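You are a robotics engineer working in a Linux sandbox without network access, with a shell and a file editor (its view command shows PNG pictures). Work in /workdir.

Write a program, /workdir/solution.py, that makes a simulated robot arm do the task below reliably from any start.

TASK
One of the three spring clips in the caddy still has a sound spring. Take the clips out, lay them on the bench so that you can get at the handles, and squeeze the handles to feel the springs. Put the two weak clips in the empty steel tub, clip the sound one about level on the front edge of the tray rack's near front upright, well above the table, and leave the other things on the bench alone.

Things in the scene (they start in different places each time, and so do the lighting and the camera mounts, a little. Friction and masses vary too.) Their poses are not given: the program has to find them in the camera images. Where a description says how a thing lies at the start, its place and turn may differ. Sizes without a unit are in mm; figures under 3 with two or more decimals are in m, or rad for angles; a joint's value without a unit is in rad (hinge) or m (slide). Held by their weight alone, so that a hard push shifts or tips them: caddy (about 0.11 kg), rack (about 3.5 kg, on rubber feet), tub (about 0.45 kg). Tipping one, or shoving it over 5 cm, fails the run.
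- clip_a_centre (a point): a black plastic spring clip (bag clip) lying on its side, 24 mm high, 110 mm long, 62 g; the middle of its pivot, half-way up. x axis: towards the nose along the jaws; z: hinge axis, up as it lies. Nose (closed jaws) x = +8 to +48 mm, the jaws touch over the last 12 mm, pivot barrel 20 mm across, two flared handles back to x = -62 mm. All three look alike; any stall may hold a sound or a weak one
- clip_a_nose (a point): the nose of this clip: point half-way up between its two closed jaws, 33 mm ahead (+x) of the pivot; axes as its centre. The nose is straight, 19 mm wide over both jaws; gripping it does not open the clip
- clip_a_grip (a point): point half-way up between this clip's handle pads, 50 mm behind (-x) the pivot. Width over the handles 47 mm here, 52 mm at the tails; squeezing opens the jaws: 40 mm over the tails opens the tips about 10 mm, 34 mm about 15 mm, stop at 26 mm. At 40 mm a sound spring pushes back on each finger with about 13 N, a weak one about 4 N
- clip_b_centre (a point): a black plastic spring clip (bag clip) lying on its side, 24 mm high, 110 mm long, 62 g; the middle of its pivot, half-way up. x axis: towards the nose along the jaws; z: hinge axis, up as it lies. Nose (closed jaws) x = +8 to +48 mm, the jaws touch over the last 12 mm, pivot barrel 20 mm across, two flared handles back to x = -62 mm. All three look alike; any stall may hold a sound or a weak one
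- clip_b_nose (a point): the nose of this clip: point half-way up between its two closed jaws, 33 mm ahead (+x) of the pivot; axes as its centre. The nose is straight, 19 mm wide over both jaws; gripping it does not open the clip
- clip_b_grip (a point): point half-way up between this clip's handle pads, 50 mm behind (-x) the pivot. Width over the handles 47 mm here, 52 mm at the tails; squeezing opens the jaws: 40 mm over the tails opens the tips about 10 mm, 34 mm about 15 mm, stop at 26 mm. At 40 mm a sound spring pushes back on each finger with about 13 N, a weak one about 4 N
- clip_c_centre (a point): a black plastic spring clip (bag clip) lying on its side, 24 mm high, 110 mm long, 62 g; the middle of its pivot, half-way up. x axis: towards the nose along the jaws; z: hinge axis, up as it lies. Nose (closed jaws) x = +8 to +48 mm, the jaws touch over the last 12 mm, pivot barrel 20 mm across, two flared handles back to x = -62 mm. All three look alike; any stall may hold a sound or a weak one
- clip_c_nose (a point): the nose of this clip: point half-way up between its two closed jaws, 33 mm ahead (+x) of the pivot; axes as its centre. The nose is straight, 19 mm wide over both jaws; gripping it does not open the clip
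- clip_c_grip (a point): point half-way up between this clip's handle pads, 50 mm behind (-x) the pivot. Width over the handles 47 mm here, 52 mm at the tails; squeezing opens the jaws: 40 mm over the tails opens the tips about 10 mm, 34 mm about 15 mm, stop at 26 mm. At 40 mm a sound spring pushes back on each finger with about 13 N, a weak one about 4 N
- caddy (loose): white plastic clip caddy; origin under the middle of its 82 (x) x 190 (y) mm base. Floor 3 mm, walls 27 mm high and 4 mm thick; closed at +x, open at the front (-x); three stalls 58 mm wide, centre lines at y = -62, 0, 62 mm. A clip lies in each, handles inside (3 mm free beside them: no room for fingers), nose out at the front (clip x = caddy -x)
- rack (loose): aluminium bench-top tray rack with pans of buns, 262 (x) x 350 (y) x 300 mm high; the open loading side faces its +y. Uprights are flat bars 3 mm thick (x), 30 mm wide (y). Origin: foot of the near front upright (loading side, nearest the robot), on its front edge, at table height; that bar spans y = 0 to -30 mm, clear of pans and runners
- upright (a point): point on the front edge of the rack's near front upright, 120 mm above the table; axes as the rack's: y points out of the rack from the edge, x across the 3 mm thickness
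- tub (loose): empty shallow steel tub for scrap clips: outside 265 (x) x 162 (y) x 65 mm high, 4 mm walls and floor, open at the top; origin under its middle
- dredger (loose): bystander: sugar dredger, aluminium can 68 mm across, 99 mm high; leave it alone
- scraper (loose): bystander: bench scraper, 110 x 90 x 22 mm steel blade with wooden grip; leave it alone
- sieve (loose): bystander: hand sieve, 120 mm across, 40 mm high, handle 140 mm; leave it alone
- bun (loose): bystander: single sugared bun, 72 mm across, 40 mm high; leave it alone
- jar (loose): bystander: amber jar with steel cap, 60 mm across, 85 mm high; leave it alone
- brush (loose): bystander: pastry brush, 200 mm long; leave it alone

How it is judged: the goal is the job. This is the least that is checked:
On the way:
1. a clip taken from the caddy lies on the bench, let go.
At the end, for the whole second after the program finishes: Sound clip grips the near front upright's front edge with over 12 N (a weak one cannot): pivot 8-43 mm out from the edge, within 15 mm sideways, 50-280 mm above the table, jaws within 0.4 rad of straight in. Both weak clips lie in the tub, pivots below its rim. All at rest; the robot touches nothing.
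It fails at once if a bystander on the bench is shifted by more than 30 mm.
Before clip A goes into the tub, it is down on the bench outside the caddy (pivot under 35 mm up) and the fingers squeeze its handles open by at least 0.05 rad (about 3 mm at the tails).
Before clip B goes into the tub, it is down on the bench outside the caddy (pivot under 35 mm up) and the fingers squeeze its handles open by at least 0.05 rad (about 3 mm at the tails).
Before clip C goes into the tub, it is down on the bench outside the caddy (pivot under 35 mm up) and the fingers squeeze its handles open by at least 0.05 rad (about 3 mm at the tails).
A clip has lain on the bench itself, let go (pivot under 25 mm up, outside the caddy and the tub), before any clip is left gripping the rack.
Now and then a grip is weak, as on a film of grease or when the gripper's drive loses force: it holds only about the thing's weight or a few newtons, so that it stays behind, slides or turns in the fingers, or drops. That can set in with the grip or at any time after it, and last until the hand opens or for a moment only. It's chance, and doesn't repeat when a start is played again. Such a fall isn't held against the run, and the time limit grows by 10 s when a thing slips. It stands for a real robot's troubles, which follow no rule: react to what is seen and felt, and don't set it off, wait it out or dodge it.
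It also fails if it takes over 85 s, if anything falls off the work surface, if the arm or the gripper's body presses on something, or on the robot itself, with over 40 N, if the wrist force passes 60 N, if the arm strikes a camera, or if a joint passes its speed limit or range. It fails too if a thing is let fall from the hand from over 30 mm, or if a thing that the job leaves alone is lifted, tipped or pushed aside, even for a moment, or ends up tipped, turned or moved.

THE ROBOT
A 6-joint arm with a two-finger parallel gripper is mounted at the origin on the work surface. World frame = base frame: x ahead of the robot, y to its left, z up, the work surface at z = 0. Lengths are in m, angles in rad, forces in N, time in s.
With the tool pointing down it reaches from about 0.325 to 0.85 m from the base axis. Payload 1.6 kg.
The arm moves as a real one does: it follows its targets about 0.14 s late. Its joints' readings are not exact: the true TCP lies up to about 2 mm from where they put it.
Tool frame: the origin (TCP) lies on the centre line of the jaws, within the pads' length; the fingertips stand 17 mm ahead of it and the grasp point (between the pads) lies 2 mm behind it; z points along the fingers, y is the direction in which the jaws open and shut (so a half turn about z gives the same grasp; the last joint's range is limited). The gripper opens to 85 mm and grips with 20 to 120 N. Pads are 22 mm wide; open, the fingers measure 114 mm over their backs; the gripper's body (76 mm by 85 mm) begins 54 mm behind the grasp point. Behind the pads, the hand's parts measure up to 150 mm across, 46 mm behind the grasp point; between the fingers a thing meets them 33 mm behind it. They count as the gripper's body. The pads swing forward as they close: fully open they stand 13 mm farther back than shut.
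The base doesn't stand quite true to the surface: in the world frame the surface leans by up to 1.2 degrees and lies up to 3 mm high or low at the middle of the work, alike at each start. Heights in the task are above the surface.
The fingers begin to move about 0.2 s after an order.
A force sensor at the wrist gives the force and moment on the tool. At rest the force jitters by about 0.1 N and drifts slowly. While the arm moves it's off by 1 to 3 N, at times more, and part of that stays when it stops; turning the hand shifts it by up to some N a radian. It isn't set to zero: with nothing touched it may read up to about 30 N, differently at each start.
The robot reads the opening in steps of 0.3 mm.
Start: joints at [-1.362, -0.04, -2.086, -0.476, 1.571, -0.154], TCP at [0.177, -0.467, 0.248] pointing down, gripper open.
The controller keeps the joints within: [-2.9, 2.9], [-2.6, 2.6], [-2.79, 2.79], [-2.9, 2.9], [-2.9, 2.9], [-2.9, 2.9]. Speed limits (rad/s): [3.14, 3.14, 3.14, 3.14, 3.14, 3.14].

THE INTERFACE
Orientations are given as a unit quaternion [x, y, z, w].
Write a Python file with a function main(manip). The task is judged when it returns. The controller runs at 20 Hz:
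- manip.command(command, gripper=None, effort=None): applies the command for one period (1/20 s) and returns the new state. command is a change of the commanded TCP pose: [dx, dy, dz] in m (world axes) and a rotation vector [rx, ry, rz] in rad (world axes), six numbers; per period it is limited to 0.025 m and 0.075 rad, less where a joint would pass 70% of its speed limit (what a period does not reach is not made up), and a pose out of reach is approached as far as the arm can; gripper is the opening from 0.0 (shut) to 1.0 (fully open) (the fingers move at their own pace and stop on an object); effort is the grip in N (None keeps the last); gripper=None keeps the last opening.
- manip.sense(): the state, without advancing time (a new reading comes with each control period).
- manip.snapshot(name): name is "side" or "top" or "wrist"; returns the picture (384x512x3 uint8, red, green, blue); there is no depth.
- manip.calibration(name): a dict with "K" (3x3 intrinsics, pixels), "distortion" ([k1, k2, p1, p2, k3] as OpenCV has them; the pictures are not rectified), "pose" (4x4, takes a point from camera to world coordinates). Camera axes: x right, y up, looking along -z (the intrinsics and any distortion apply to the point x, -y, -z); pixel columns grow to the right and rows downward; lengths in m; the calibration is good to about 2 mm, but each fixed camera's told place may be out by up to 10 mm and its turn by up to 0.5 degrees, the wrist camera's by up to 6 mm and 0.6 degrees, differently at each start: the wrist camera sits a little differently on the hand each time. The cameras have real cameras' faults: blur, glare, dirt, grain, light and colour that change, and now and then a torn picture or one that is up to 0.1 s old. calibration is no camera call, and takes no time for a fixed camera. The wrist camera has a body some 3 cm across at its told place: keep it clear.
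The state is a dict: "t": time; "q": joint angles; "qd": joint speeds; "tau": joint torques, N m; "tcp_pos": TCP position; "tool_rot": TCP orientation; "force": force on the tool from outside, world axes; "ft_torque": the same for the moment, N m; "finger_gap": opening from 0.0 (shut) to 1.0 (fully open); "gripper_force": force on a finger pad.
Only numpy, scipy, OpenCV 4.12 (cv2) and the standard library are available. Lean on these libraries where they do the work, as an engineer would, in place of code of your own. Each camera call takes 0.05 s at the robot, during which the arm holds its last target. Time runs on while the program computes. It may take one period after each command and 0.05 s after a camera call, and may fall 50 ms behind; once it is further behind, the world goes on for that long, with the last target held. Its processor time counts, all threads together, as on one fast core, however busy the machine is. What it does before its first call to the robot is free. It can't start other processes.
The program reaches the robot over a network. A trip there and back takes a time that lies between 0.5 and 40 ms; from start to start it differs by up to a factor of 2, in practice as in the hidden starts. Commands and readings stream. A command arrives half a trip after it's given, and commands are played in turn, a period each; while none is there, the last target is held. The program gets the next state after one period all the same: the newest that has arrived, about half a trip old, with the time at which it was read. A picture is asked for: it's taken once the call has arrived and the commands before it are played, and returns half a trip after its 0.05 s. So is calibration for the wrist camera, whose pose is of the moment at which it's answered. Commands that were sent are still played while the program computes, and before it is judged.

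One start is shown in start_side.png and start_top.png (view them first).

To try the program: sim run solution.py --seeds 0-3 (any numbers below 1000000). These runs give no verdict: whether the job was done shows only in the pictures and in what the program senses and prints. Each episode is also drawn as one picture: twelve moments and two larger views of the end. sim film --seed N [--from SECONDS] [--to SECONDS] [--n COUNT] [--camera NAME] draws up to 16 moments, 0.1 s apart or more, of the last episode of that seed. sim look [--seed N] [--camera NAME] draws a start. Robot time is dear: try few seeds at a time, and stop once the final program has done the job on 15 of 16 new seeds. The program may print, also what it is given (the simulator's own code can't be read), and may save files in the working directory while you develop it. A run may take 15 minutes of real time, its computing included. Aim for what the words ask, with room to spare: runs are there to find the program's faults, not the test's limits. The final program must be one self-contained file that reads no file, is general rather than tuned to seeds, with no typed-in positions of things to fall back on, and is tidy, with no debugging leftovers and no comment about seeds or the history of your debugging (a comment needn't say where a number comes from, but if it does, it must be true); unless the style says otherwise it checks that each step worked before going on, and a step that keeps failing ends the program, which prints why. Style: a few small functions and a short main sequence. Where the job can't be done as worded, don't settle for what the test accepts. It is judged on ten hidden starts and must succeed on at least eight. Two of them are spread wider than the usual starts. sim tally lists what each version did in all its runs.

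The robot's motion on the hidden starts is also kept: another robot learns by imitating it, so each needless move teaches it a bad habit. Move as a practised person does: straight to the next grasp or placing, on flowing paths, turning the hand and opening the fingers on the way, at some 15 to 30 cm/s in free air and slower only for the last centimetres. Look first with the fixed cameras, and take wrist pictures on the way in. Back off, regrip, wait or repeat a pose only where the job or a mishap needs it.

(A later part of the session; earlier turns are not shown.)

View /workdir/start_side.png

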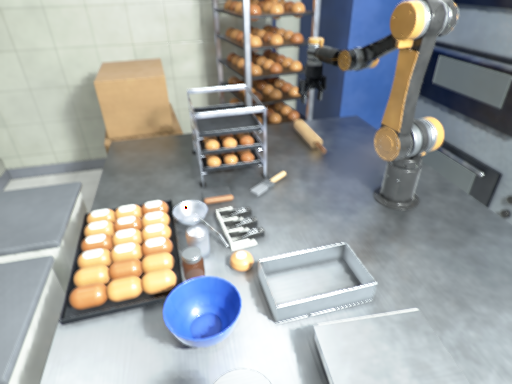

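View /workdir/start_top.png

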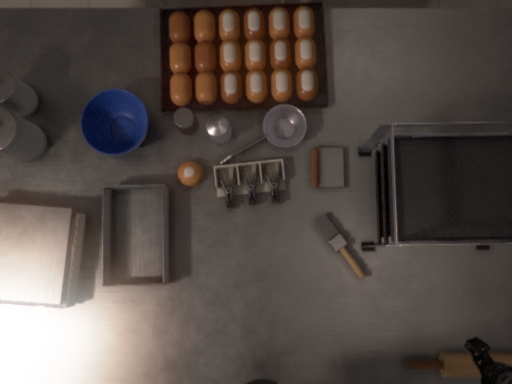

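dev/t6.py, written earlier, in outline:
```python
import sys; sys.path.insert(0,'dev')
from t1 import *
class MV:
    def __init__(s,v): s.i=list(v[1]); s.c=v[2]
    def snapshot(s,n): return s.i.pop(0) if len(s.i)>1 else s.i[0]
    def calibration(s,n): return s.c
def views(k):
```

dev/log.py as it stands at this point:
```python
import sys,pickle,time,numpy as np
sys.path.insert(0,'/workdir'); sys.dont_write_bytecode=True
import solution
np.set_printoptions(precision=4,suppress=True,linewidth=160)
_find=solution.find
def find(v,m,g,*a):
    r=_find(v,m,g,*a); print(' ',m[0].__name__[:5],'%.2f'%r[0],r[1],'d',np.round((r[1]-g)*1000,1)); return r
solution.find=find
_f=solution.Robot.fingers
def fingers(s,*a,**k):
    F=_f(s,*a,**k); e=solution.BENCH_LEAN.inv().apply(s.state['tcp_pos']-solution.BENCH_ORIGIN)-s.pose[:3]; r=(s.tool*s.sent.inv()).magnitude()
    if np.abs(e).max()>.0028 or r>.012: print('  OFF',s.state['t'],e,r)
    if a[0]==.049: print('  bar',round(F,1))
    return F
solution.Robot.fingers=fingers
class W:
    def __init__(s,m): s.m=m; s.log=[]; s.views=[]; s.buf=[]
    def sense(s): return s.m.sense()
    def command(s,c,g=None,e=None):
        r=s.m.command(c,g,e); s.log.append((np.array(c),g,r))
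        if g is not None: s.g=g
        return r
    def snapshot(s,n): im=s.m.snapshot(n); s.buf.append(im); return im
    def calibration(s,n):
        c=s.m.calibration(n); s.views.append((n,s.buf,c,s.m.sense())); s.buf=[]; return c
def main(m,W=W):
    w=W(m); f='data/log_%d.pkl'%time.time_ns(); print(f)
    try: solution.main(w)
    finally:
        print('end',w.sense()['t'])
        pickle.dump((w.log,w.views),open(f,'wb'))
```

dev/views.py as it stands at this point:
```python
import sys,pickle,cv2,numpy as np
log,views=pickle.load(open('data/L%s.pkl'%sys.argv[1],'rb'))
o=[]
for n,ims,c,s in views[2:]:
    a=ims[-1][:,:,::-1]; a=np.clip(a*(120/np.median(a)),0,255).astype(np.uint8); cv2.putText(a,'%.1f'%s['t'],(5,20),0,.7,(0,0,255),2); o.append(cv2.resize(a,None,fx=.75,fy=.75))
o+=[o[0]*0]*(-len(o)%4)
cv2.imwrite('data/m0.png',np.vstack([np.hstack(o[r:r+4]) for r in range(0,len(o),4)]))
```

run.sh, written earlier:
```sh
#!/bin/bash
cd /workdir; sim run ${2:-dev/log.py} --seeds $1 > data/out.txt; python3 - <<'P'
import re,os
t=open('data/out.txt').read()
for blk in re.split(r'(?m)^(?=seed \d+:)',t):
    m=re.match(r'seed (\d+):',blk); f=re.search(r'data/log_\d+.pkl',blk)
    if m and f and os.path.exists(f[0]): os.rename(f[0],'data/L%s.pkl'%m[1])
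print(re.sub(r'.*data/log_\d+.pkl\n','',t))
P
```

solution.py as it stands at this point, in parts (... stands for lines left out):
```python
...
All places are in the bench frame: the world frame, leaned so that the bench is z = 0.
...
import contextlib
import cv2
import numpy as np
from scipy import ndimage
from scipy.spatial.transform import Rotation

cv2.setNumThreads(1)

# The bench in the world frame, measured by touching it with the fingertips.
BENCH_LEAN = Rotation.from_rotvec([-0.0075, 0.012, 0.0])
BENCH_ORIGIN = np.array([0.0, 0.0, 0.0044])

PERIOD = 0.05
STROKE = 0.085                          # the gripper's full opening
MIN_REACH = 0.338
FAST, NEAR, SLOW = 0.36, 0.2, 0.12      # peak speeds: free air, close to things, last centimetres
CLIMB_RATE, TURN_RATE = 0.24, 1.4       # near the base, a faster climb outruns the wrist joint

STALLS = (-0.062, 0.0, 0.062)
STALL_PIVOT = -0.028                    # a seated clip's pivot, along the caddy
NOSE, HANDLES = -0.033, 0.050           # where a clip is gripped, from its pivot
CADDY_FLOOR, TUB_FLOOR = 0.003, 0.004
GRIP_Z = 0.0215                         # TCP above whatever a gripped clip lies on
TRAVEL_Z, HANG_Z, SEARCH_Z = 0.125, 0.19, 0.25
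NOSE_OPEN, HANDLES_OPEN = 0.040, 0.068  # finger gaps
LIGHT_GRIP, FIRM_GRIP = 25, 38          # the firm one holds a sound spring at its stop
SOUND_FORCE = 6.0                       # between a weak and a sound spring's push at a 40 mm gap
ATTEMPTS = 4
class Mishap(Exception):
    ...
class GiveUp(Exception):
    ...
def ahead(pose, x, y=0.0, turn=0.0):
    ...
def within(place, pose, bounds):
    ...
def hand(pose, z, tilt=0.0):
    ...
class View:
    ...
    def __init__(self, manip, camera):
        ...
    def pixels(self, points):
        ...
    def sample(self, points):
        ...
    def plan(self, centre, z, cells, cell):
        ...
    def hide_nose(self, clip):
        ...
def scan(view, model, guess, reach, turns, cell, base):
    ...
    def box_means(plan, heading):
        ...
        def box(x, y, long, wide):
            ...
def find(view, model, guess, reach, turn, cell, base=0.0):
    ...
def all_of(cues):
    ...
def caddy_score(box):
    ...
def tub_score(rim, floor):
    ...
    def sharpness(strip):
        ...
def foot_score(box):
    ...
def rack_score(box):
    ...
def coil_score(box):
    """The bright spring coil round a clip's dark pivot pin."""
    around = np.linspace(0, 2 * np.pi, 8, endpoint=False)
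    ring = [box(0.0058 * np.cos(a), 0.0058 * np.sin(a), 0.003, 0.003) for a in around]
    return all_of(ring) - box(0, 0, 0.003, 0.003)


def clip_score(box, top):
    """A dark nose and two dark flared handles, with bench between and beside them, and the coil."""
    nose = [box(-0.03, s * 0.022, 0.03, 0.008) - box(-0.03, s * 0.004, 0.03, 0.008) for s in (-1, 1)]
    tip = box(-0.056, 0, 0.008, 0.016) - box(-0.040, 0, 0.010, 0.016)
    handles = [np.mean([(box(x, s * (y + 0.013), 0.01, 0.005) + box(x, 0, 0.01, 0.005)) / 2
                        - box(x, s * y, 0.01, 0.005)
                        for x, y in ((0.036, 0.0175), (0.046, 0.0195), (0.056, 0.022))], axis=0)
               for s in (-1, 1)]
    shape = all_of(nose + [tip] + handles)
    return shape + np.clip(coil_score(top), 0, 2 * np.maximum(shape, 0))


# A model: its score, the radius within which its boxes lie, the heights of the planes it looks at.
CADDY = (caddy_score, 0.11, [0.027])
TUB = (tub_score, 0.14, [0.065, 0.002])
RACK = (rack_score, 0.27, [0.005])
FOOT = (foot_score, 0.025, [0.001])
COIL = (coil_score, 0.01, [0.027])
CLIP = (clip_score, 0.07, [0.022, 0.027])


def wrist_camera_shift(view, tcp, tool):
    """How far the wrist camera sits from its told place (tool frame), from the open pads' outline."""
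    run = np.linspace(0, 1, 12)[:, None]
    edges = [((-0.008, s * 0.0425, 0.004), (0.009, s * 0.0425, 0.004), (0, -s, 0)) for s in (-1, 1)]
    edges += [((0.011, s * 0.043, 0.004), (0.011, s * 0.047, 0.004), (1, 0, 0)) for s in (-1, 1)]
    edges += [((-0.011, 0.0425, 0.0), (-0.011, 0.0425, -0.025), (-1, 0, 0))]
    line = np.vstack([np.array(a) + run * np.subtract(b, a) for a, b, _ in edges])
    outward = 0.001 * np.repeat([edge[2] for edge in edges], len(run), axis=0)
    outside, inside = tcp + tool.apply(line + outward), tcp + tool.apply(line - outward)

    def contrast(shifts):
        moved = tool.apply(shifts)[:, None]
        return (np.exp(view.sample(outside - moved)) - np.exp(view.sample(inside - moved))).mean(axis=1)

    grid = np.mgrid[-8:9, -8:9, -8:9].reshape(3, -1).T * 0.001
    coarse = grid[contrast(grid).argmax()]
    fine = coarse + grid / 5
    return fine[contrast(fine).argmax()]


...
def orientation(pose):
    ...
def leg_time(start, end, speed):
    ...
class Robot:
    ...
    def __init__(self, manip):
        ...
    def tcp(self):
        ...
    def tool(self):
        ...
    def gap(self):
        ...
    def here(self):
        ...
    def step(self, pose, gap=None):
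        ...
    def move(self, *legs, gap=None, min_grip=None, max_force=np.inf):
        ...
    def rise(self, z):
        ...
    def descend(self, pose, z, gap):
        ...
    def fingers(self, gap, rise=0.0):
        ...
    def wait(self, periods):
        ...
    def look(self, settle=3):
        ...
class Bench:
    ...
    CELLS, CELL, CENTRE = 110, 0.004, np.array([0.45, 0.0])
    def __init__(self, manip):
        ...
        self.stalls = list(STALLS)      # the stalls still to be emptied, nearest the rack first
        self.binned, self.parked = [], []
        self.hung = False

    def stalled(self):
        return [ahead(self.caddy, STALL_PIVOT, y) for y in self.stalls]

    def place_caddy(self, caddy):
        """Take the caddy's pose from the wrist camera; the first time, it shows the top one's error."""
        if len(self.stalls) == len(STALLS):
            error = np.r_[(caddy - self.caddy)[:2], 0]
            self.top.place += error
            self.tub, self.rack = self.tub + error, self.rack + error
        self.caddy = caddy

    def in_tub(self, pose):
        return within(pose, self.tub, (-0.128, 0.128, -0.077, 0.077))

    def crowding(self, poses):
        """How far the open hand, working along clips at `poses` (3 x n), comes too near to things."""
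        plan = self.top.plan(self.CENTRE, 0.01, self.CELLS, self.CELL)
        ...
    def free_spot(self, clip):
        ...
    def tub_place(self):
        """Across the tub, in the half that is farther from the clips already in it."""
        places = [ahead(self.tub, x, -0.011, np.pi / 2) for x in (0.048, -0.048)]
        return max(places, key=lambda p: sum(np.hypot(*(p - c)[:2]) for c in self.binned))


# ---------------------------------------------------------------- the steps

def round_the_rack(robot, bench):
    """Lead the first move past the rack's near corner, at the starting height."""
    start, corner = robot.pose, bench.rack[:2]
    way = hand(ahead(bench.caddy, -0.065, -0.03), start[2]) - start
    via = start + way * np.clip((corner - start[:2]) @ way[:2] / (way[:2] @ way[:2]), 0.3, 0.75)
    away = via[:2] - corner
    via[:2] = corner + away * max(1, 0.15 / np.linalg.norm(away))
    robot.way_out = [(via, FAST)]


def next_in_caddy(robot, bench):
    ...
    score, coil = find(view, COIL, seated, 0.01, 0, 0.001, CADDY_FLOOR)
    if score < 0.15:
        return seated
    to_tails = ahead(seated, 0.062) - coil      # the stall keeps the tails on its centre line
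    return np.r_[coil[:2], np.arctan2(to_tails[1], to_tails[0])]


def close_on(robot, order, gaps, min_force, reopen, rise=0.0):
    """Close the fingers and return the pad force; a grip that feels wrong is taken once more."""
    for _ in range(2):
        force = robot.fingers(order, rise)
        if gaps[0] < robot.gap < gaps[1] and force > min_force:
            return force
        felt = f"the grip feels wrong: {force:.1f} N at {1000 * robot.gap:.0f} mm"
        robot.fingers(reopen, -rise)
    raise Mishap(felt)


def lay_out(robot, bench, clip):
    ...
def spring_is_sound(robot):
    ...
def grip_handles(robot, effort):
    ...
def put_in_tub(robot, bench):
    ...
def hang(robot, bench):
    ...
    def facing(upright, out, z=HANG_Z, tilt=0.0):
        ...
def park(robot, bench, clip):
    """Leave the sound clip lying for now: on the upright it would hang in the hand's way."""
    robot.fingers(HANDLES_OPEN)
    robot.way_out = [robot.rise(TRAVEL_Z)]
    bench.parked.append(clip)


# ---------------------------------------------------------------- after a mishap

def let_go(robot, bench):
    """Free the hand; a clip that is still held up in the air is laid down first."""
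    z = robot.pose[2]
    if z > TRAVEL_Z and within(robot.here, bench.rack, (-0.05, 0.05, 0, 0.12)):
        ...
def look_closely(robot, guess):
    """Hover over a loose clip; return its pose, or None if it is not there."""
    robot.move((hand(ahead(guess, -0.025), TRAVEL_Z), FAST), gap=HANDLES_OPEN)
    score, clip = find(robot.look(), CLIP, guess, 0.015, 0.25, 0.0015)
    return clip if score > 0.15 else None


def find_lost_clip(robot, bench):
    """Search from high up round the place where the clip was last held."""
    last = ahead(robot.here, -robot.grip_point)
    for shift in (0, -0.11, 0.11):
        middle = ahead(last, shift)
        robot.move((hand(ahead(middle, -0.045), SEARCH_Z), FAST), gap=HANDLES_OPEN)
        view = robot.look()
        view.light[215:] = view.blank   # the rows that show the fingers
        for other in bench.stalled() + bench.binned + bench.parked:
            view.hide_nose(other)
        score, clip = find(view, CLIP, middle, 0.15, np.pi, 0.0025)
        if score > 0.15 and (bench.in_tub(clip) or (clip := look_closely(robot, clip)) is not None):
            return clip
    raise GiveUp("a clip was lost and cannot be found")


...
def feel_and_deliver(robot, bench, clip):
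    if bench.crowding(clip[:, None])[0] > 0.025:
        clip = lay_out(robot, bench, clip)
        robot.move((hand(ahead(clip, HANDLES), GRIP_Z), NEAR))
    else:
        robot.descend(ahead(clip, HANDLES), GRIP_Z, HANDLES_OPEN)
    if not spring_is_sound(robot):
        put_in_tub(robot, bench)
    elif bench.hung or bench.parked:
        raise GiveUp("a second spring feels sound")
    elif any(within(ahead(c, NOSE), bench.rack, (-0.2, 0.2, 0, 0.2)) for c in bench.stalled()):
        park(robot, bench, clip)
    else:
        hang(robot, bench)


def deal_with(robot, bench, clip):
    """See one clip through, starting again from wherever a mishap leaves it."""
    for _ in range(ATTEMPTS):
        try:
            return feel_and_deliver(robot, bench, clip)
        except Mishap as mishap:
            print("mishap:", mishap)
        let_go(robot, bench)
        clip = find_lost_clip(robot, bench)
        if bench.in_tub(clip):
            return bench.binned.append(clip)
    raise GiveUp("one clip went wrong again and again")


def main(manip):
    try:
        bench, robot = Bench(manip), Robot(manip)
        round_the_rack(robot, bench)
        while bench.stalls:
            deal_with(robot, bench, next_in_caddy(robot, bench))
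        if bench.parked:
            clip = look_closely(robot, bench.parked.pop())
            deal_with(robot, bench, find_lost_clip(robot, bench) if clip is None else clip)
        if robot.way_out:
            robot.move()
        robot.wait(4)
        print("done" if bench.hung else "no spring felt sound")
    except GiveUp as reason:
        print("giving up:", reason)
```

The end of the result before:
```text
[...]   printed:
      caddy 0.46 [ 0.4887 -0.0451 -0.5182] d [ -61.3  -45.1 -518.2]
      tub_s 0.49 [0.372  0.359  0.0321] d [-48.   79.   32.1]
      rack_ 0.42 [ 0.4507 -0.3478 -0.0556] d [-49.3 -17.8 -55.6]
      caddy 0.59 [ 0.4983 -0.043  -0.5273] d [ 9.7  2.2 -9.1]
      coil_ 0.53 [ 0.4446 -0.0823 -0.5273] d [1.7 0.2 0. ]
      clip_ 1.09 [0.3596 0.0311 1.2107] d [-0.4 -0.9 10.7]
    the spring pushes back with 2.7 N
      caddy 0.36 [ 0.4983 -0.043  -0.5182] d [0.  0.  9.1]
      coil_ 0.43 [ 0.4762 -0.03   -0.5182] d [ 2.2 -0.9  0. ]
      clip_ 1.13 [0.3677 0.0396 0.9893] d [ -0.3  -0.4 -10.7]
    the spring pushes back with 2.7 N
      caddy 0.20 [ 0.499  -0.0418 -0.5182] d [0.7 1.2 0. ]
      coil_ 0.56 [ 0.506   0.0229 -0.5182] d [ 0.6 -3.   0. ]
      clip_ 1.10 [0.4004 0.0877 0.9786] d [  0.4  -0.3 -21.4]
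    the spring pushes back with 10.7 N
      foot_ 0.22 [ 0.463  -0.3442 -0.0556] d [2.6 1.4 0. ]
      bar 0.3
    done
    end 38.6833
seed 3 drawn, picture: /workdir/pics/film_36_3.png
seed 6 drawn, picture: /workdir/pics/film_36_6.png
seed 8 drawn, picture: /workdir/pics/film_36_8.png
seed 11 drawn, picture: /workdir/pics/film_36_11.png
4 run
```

```bash
cd /workdir; cat > dev/t7.py <<'E'
import sys; sys.path.insert(0,'dev')
from t6 import *
o=[]
for k in sys.argv[1:]:
    n=0
    for w,p,s in views(k):
        if abs(p[2]-.125)<.005 and abs(s['finger_gap']*.085-.04)<.002 and n<3:
            y=STALLS[n]; g=ahead(p[[0,1,3]],.065,-.6*y); sc,c=find(w,CADDY,g,.045,.3,.002)
            seat=ahead(c,-.028,y); s2,cl=find(w,CLIP,seat,.02,.3,.0015,.003); 
            print(k,n,'%.2f'%sc,np.round((c-g)*1000,1),'clip %.2f'%s2,np.round((cl-seat)*1000,1))
            o.append(show(w,c,.027,.12,.0007,[(x,y) for x in(.039,-.012) for y in(-.093,-.031,.031,.093)])[50:300,:342]); n+=1
cv2.imwrite('data/m0.png',np.vstack([np.hstack(o[r:r+3]) for r in range(0,len(o)-2,3)]))
E
python3 dev/t7.py 3 6 8 11
```

View /workdir/data/m0.png

```text
3 0 0.53 [0.4 6.7 0. ] clip 0.78 [  0.5  -0.  -42.9]
3 1 0.33 [-1.3  1.3 -9.1] clip 0.78 [  1.   -2.  -21.4]
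3 2 0.11 [-2.7  1.9  0. ] clip 0.88 [  0.9  -3.  -75. ]
6 0 0.65 [1.4 1.9 0. ] clip 0.98 [  3.    0.3 -21.4]
6 1 0.41 [-1.3  1.4  0. ] clip 1.09 [  2.4  -1.7 -32.1]
6 2 0.20 [-0.7 -0.6  0. ] clip 1.04 [  0.9  -1.1 -42.9]
8 0 0.59 [ -1.5   4.  -18.2] clip 0.99 [ 2.4 -0.8 10.7]
8 1 0.34 [-1.7  1.2 -9.1] clip 1.04 [  0.8  -0.8 -32.1]
8 2 0.14 [-1.7  1.2  0. ] clip 1.07 [ 0.6 -3.3  0. ]
11 0 0.59 [ 8.8  1.9 -9.1] clip 0.83 [  1.4   0.4 -21.4]
11 1 0.36 [-0.6  0.3  9.1] clip 0.70 [  2.1  -1.3 -32.1]
11 2 0.20 [-0.4  1.8 -9.1] clip 0.97 [ -0.   -2.9 -42.9]
```

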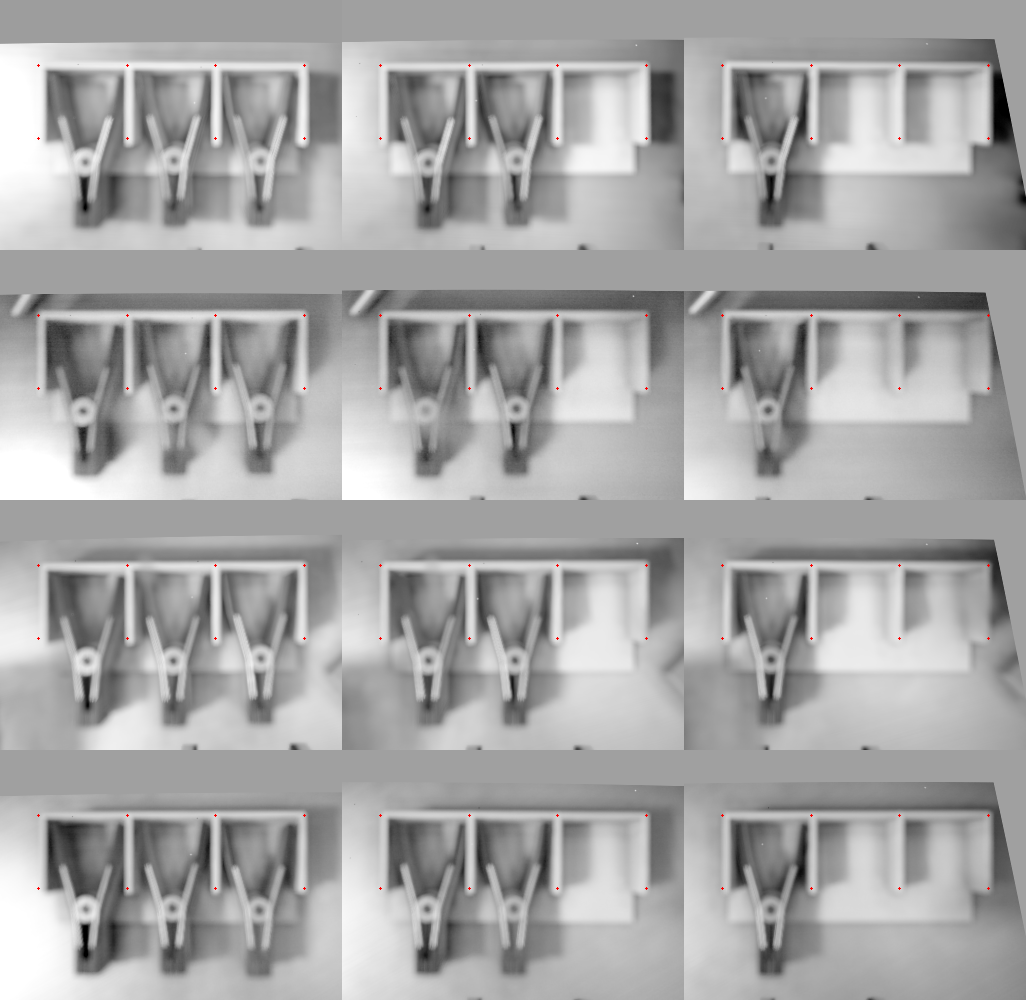

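```bash
cd /workdir; python3 - <<'E'
s=open('solution.py').read()
a=s.index('    def place_caddy'); b=s.index('    def in_tub')
s=s[:a]+'''    def align(self, caddy):
        """Take the top camera's error from where the wrist camera sees the caddy."""
        error = np.r_[(caddy - self.caddy)[:2], 0]
        self.top.place += error
        self.caddy, self.tub, self.rack = caddy, self.tub + error, self.rack + error

'''+s[b:]
a=s.index('def round_the_rack'); b=s.index('def close_on')
s=s[:a]+'''def go_to_caddy(robot, bench):
    """Go round the rack's near corner to the caddy, and return the view down on it."""
    start, corner = robot.pose, bench.rack[:2]
    goal = hand(ahead(bench.caddy, -0.065, 0.6 * STALLS[0]), TRAVEL_Z)
    way = np.r_[(goal - start)[:2], 0, (goal - start)[3:]]
    via = start + way * np.clip((corner - start[:2]) @ way[:2] / (way[:2] @ way[:2]), 0.3, 0.75)
    away = via[:2] - corner
    via[:2] = corner + away * max(1, 0.15 / np.linalg.norm(away))
    robot.move((via, FAST), (goal, FAST), gap=NOSE_OPEN)
    for _ in range(ATTEMPTS):
        view = robot.look()
        score, caddy = find(view, CADDY, bench.caddy, 0.035, 0.1, 0.002)
        if score > 0.2:
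            bench.align(caddy)
            return view
    raise GiveUp("the wrist camera does not show the caddy")


def next_in_caddy(robot, bench, view):
    """Return the next stall's clip; without a `view` of it, take one on the way in."""
    seated = ahead(bench.caddy, STALL_PIVOT, bench.stalls.pop(0))
    if view is None:
        robot.move((hand(ahead(seated, NOSE), TRAVEL_Z), FAST), gap=NOSE_OPEN)
        view = robot.look()
    score, clip = find(view, CLIP, seated, 0.025, 0.3, 0.0015, CADDY_FLOOR)
    if score < 0.2:
        return find_lost_clip(robot, bench, seated)
    return np.r_[clip[:2], seated[2]] if abs(clip[2] - seated[2]) < 0.1 else clip


'''+s[b:]
s=s.replace('''def find_lost_clip(robot, bench):
    """Search from high up round the place where the clip was last held."""
    last = ahead(robot.here, -robot.grip_point)
''','''def find_lost_clip(robot, bench, last):
    """Search from high up round the place where a clip last was."""
''')
s=s.replace("        clip = find_lost_clip(robot, bench)\n","        clip = find_lost_clip(robot, bench, ahead(robot.here, -robot.grip_point))\n")
a=s.index('        round_the_rack(robot'); b=s.index('        if robot.way_out:\n            robot.move()')
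s=s[:a]+'''        view = go_to_caddy(robot, bench)
        while bench.stalls:
            deal_with(robot, bench, next_in_caddy(robot, bench, view))
            view = None
        if bench.parked:
            deal_with(robot, bench, unpark(robot, bench))
'''+s[b:]
s=s.replace('''    bench.parked.append(clip)

''','''    bench.parked.append(clip)


def unpark(robot, bench):
    left = bench.parked.pop()
    clip = look_closely(robot, left)
    return find_lost_clip(robot, bench, left) if clip is None else clip

''')
s=s.replace("return fine[contrast(fine).argmax()]","return fine[contrast(fine).argmax()] - OUTLINE_BIAS")
s=s.replace("\nPERIOD = 0.05","\n# What the fit to the pads' outline gives on average, over many camera mountings.\nOUTLINE_BIAS = np.array([0.0019, -0.0009, 0.0026])\n\nPERIOD = 0.05")
s=s.replace("NOSE, HANDLES = -0.033, 0.050 ","NOSE, HANDLES = -0.033, 0.051 ").replace("(-0.2, 0.2, 0, 0.2))","(-0.2, 0.2, 0, 0.21))")
open('solution.py','w').write(s)
E
cat > dev/inject.py <<'E'
import sys; sys.path.insert(0,'/workdir/dev'); sys.dont_write_bytecode=True
import log, solution, json, numpy as np, traceback
PLAN=json.load(open('/workdir/dev/plan.json'))   # [function, nth carry in it, start step, steps, gap mm]
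_m=solution.Robot.move; cnt={}; act=[None]
def move(s,*l,**k):
    if k.get('min_grip') is not None:
        fn=traceback.extract_stack()[-2].name; cnt[fn]=cnt.get(fn,0)+1
        for p in PLAN:
            if p[0]==fn and p[1]==cnt[fn]: act[0]=[0,*p[2:]]
    return _m(s,*l,**k)
solution.Robot.move=move
class W(log.W):
    def command(s,c,g=None,e=None):
        a=act[0]
        if a:
            a[0]+=1
            if a[1]<=a[0]<a[1]+a[2]: g=a[3]/85
            if a[0]==a[1]: print('  INJECT',s.sense()['t'],s.sense()['tcp_pos'])
            if a[0]==a[1]+a[2]: g=0. if g is None else g; act[0]=None
        return super().command(c,g,e)
def main(m): log.main(m,W)
E
echo '[["lay_out",1,1,2,24],["lay_out",3,18,2,26],["put_in_tub",1,14,5,60],["hang",1,22,5,60]]' > dev/plan.json; dev/run.sh 7,9 dev/inject.py;  dev/run.sh 3
```

```text
seed 7: stopped at 66.89 s: the force at the wrist passed 60 N (66.89 s, 1.82 s of it while the program computed)
  peaks (forces smoothed over 0.04 s; joint_speed as a share of its limit): {'wrist_N': 63.53, 'joint_speed': 0.57}
  printed:
      caddy 0.62 [ 0.5343  0.0404 -0.0955] d [-15.7  40.4 -95.5]
      tub_s 0.60 [ 0.3919  0.3199 -0.1286] d [ -28.1   39.9 -128.6]
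      rack_ 0.54 [ 0.5091 -0.3615  0.0667] d [  9.1 -31.5  66.7]
      caddy 0.67 [ 0.5317  0.0414 -0.1045] d [-2.6  0.9 -9.1]
      clip_ 0.89 [ 0.4984 -0.017  -0.126 ] d [  1.1   0.4 -21.4]
      INJECT 4.575 [ 0.4673 -0.0135  0.0252]
    mishap: the clip slipped
      clip_ 0.68 [ 0.4785 -0.0166 -0.1224] d [ 16.4  -3.4 -17.9]
      clip_ 0.89 [ 0.4782 -0.0156 -0.1224] d [-0.4  1.1  0. ]
      clip_ 1.04 [ 0.3695 -0.0003  1.4   ] d [ 1.5 -0.3  0. ]
    the spring pushes back with 10.9 N
      INJECT 16.3333 [ 0.4308 -0.0661  0.1388]
    mishap: the clip slipped
      clip_ 0.39 [ 0.4222 -0.2955  2.1249] d [-62.3 -48.  517.9]
      clip_ 0.45 [ 0.4179 -0.2972  2.1463] d [-4.3 -1.7 21.4]
      INJECT 22.6083 [ 0.4016 -0.2092  0.0563]
    mishap: the clip slipped
      clip_ 0.57 [ 0.3567 -0.116   1.8   ] d [-14.4 -18.8   0. ]
      clip_ 0.48 [ 0.3544 -0.1114  1.8107] d [-2.3  4.6 10.7]
    the spring pushes back with 12.8 N
      foot_ 0.23 [ 0.5082 -0.3634  0.0667] d [ 1.7 -2.9  0. ]
      bar 0.0
      clip_ 0.84 [ 0.5033  0.0443 -0.1688] d [ -0.5   0.  -64.3]
      clip_ 1.03 [0.3739 0.0599 1.6214] d [-2.1  3.9 21.4]
    the spring pushes back with 2.7 N
      INJECT 42.1583 [0.3746 0.122  0.1075]
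    mishap: the clip slipped
      clip_ 0.42 [0.5322 0.1277 2.7122] d [ 125.5  -62.1 1196.4]
      clip_ 0.47 [0.5343 0.1295 2.7015] d [  2.    1.8 -10.7]
    mishap: the grip feels wrong: 28.6 N at 8 mm
      clip_ 0.82 [0.5132 0.1209 5.5765] d [ -21.1   -8.6 2875. ]
      clip_ 1.07 [0.5074 0.1217 5.5765] d [-5.8  0.8  0. ]
      clip_ 0.48 [0.3614 0.0703 1.7393] d [ -6.6  -9.7 139.3]
    mishap: the clip does not lie where it was put
      clip_ 0.63 [0.3666 0.0565 1.6714] d [ -1.4 -23.5  71.4]
      clip_ 0.85 [0.3667 0.0575 1.5214] d [   0.    1. -150.]
seed 9: ran (38.21 s, 1.4 s of it while the program computed)
  peaks (forces smoothed over 0.04 s; joint_speed as a share of its limit): {'wrist_N': 54.46, 'joint_speed': 0.52}
  printed:
      caddy 0.43 [ 0.5882  0.1464 -0.1364] d [  38.2  146.4 -136.4]
      tub_s 0.60 [0.4182 0.3645 0.1071] d [ -1.8  84.5 107.1]
      rack_ 0.53 [ 0.4264 -0.3678 -0.0056] d [-73.6 -37.8  -5.6]
      caddy 0.51 [ 0.5793  0.1403 -0.1455] d [-8.9 -6.2 -9.1]
      clip_ 0.77 [ 0.5405  0.0823 -0.1776] d [ -2.1  -0.6 -32.1]
      INJECT 5.1 [0.5095 0.0871 0.024 ]
    mishap: the clip slipped
      clip_ 0.56 [0.5051 0.088  0.4081] d [  0.8   0.3 553.6]
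      clip_ 0.54 [0.5081 0.0887 0.4081] d [3.  0.7 0. ]
    mishap: the grip feels wrong: 22.0 N at 27 mm
      clip_ 0.37 [0.5748 0.1161 1.3724] d [ 66.7  27.4 964.3]
      clip_ 0.35 [0.5781 0.1197 1.276 ] d [  3.3   3.6 -96.4]
    mishap: the grip feels wrong: 29.3 N at 4 mm
      clip_ 0.59 [0.4834 0.1473 0.6867] d [ -94.8   27.6 -589.3]
      clip_ 0.84 [0.4821 0.145  0.6867] d [-1.3 -2.4  0. ]
      clip_ 1.00 [0.4027 0.0811 1.4429] d [ 2.7  1.1 42.9]
    the spring pushes back with 10.8 N
      INJECT 29.6 [0.4162 0.0189 0.1277]
    mishap: the clip slipped
      clip_ 0.32 [ 0.5733 -0.2022  4.3018] d [ 160.   -17.6 2785.7]
      clip_ 0.30 [ 0.5797 -0.2038  4.3125] d [ 6.4 -1.7 10.7]
    giving up: one clip went wrong again and again
    end 36.8583
seed 7 drawn, picture: /workdir/pics/film_38_7.png
seed 9 drawn, picture: /workdir/pics/film_38_9.png
2 run

seed 3: ran (42.03 s, 0.57 s of it while the program computed)
  peaks (forces smoothed over 0.04 s; joint_speed as a share of its limit): {'wrist_N': 14.55, 'joint_speed': 0.51}
  printed:
      caddy 0.54 [ 0.4941 -0.0531  0.0409] d [-55.9 -53.1  40.9]
      tub_s 0.56 [0.4399 0.3553 0.075 ] d [19.9 75.3 75. ]
      rack_ 0.56 [ 0.4476 -0.1962 -0.0556] d [-52.4 133.8 -55.6]
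      caddy 0.56 [ 0.4945 -0.0471  0.0409] d [0.4 6.  0. ]
      clip_ 0.79 [ 0.4686 -0.1107 -0.0019] d [ -0.5  -0.5 -42.9]
      clip_ 0.99 [ 0.3368 -0.1136  1.4321] d [ 0.8 -1.6 32.1]
    the spring pushes back with 2.7 N
      clip_ 0.78 [ 0.4656 -0.0493  0.0195] d [ -0.9  -1.1 -21.4]
      clip_ 1.02 [ 0.3374 -0.0972  1.4214] d [ 1.4 -1.2 21.4]
    the spring pushes back with 11.2 N
      clip_ 0.81 [ 0.4625  0.0128 -0.0234] d [ -1.5  -1.  -64.3]
      clip_ 1.04 [0.3606 0.0772 0.9893] d [  0.6  -2.8 -10.7]
    the spring pushes back with 2.7 N
      clip_ 0.88 [ 0.3377 -0.0982  1.3679] d [  0.3  -1.  -32.1]
    the spring pushes back with 11.4 N
      foot_ 0.28 [ 0.4495 -0.1918 -0.0556] d [ 1.4 -1.6  0. ]
      bar 0.2
    done
    end 40.725
seed 3 drawn, picture: /workdir/pics/film_39_3.png
1 run
```

```bash
cd /workdir; python3 dev/views.py 9; sim film --seed 7 --from 42 --to 66.8 --n 16 --camera top;  sim film --seed 9 --from 5 --to 20 --n 16 --camera wrist
```

View /workdir/data/m0.png

View /workdir/pics/film_38_7.png

```text
picture: /workdir/pics/part_1_7.png
picture: /workdir/pics/part_2_9.png
```

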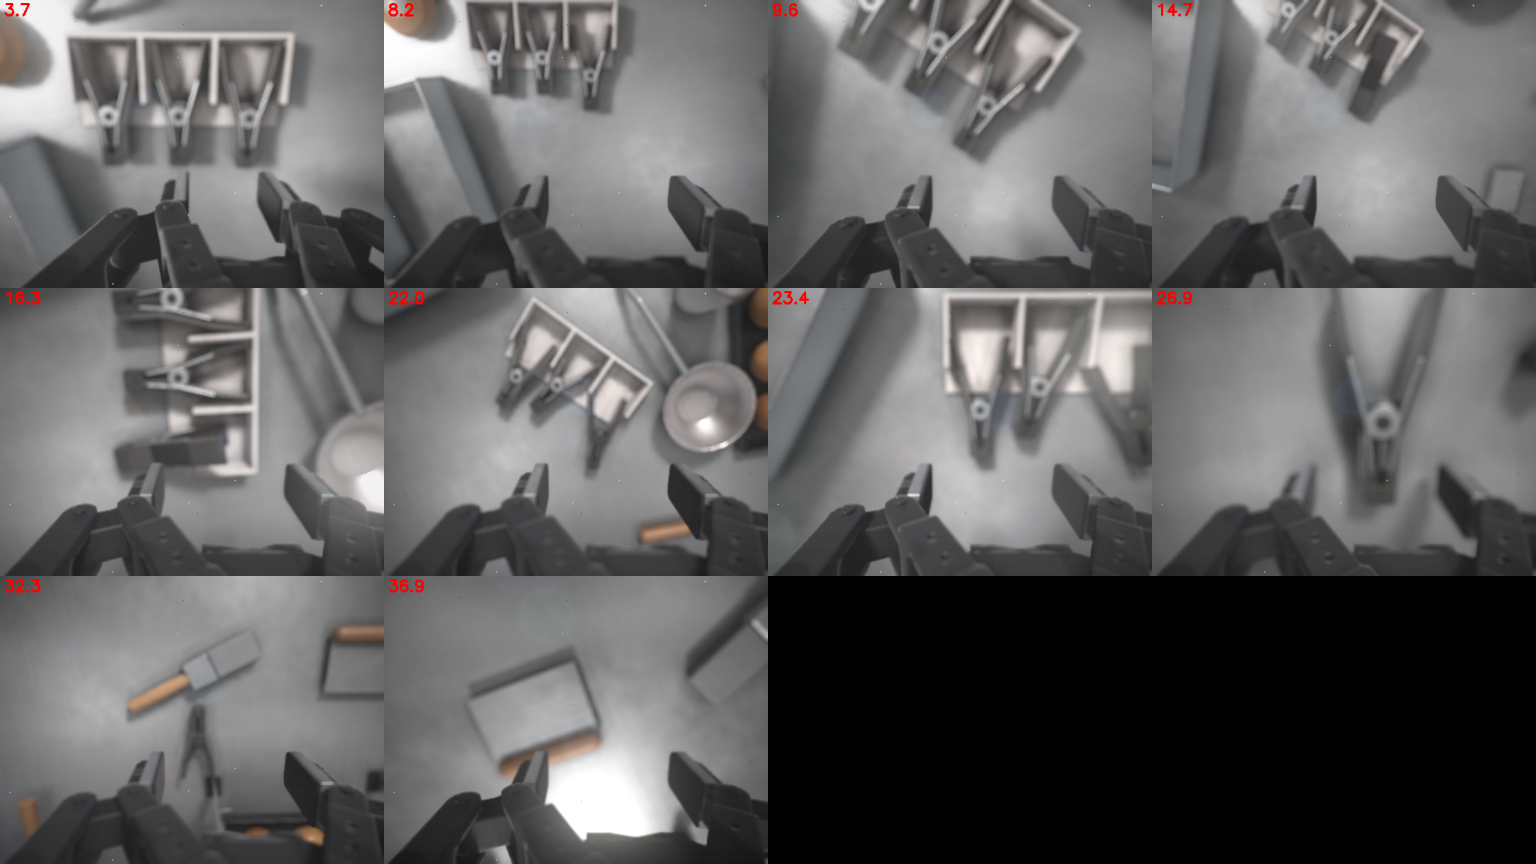

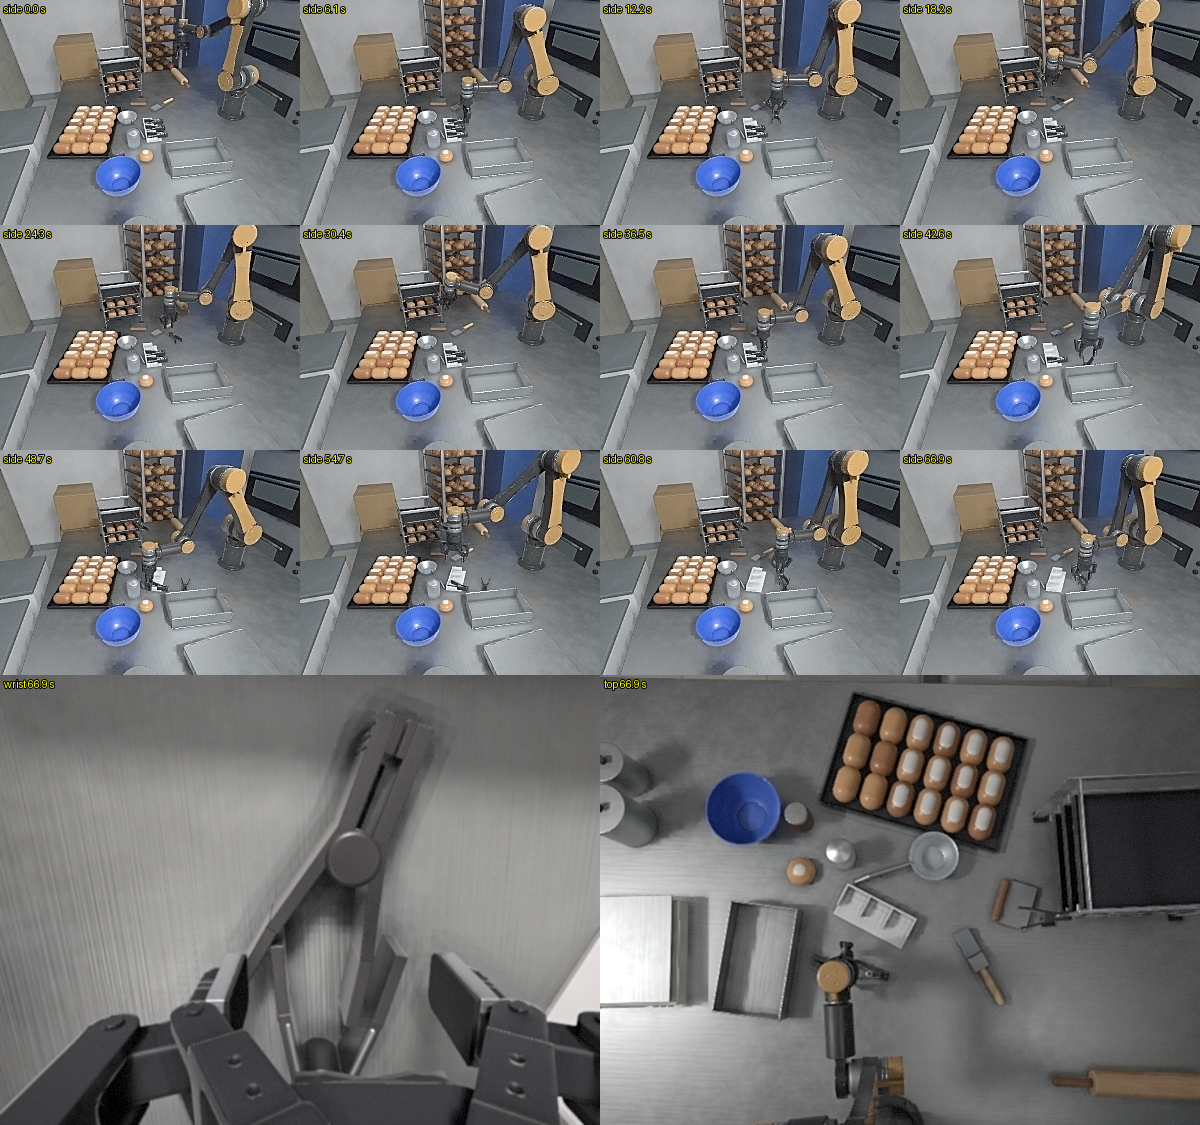

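```bash
cd /workdir; python3 - <<'E'
s=open('solution.py').read()
a=s.index('def clip_score'); b=s.index('# A model:')
s=s[:a]+'''def clip_score(top, bottom, coil):
    """The clip's outline, dark inside, and the coil if that side is up.

    Each bit of outline shows at the clip's top or its bottom, as the camera stands. Counting
    sharp edges, however strong, keeps shadows from passing for the clip.
    """
    def edge(x, y, dx, dy):
        size = (0.003, 0.006) if dx else (0.008, 0.003)
        steps = [box(x + dx, y + dy, *size) - box(x - dx, y - dy, *size) for box in (top, bottom)]
        return np.clip(np.maximum(*steps), -0.05, 0.15) / 0.15

    handle = ((0.037, 0.0205), (0.046, 0.0225), (0.055, 0.0245))
    parts = [[edge(-0.047, y, -0.003, 0) for y in (-0.004, 0.004)]]
    for s in (-1, 1):
        parts += [[edge(x, s * 0.009, 0, s * 0.003) for x in (-0.042, -0.033, -0.024)],
                  [edge(x, s * y, 0, s * 0.0025) for x, y in handle + ((0.026, 0.018), (0.014, 0.014))],
                  [edge(x, s * (y - 0.005), 0, -s * 0.0025) for x, y in handle]
                  + [edge(0.061, s * 0.023, 0.003, 0)]]
    parts = [np.mean(part, axis=0) for part in parts]
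    outline = 0.75 * np.mean(parts, axis=0) + 0.25 * np.min(parts, axis=0)
    return outline + 0.5 * np.clip(coil_score(coil), 0, 0.6)


'''+s[b:]
s=s.replace("CLIP = (clip_score, 0.07, [0.022, 0.027])","CLIP = (clip_score, 0.07, [0.024, 0.002, 0.027])")
s=s.replace("COIL = (coil_score, 0.01, [0.027])\n","")
open('solution.py','w').write(s)
E
sed -i 's/^class MV/COIL=(coil_score,.01,[.027])\nclass MV/' dev/t6.py
cat > dev/t8.py <<'E'
import sys; sys.path.insert(0,'dev')
from t6 import *
o=[]
for k in sys.argv[1:]:
    for w,p,s in views(k):
        if p[4]>.3 or p[2]<.05: continue
        w.light[215:]=w.blank; a=cv2.cvtColor(np.clip((w.light-w.blank)*130+150,0,255).astype(np.uint8),8)[:230].copy()
        g=ahead(p[[0,1,3]],.04); R=[]
        for j in range(2):
            t=time.time(); sc,c=find(w,CLIP,g,.13,np.pi,.0025); t=time.time()-t
            P=np.array([(*ahead(c,*q)[:2],.024) for q in((.062,.026),(0,.01),(-.048,.01),(-.048,-.01),(0,-.01),(.062,-.026))])
            U=np.int32(w.pixels(P)).T; cv2.polylines(a,[U],False,(0,0,255) if j==0 else (255,0,0)); cv2.putText(a,'%.2f'%sc,tuple(U[2].tolist()),0,.5,(0,255,255),1); w.hide_nose(c)
        o.append(a)
print(t); o+=[o[0]*0]*(-len(o)%3)
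cv2.imwrite('data/m0.png',np.vstack([np.hstack(o[r:r+3]) for r in range(0,len(o),3)]))
E
python3 dev/t8.py 9 3; python3 dev/t7.py 6 8 11 >/tmp/a; cat /tmp/a; python3 dev/t6.py 0 2 4 5 11| cut -c1-60;python3 dev/t8.py 9 3
```

View /workdir/data/m0.png

```text
0.47426557540893555
6 0 0.69 [0.1 1.3 0. ] clip 1.03 [  2.5  -0.7 -42.9]
6 1 0.44 [-2.7  0.1  9.1] clip 0.93 [-12.5   1.  -32.1]
6 2 0.24 [-2.1 -1.9  0. ] clip 0.96 [  0.5  -0.6 -85.7]
8 0 0.64 [ -3.3   3.  -18.2] clip 0.98 [  1.7  -1.2 -53.6]
8 1 0.38 [-3.4  0.4  0. ] clip 0.79 [-0.6 -1.9 21.4]
8 2 0.18 [-4.   0.5 -9.1] clip 0.90 [-0.6 -3.5 10.7]
11 0 0.63 [ 7.3  1.8 -9.1] clip 1.02 [  0.    0.  -42.9]
11 1 0.39 [-2.1  0.4  0. ] clip 0.81 [   0.6   -1.7 -107.1]
11 2 0.23 [-2.3  1.3 -9.1] clip 0.94 [-1.0e-01 -1.8e+00 -1.5e+02]
0 clip 1.03 [   -2.9    -1.6 -1580. ] 0.49 [-3.0000e+00 -1.3
0 clip 1.06 [   -3.     -2.  -1590.4] 0.54 [   -3.     -1.7 
0 foot 0.33283508
0 clip 1.07 [-3.5000e+00 -1.1000e+00 -1.5694e+03] 0.53 [-3.0
2 clip 1.22 [  -2.1   -1.9 -422.4] 0.50 [  -2.   -1. -401.]
2 foot 0.21069479
2 clip 0.92 [-4.5000e+00  4.0000e-01 -1.5795e+03] 0.45 [-4.0
2 clip 0.91 [-4.5000e+00  1.2000e+00 -1.5686e+03] 0.45 [-4.0
4 clip 1.25 [  -2.5   -1.  -633.2] 0.60 [  -2.3   -1.  -601.
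4 clip 1.22 [-2.000e+00 -4.000e-01 -6.225e+02] 0.59 [-2.000e
4 foot 0.29876995
4 clip 1.06 [-1.6100e+01  5.0000e-01 -1.5367e+03] 0.59 [-3.7
5 clip 1.12 [-3.5000e+00  2.0000e-01 -1.2943e+03] 0.65 [-3.0
5 foot 0.30031097
5 clip 1.09 [-4.5000e+00  1.0000e-01 -1.3047e+03] 0.69 [-3.7
5 clip 1.10 [-4.0000e+00 -4.0000e-01 -1.2837e+03] 0.67 [-3.7
11 clip 1.06 [-4.0000e+00 -5.0000e-01 -1.1907e+03] 0.51 [   
11 clip 1.12 [-4.000e+00 -5.000e-01 -9.799e+02] 0.53 [-3.300
11 clip 1.10 [-3.5000e+00 -1.0000e+00 -1.0015e+03] 0.52 [   
11 foot 0.21892142
0.43815183639526367
```

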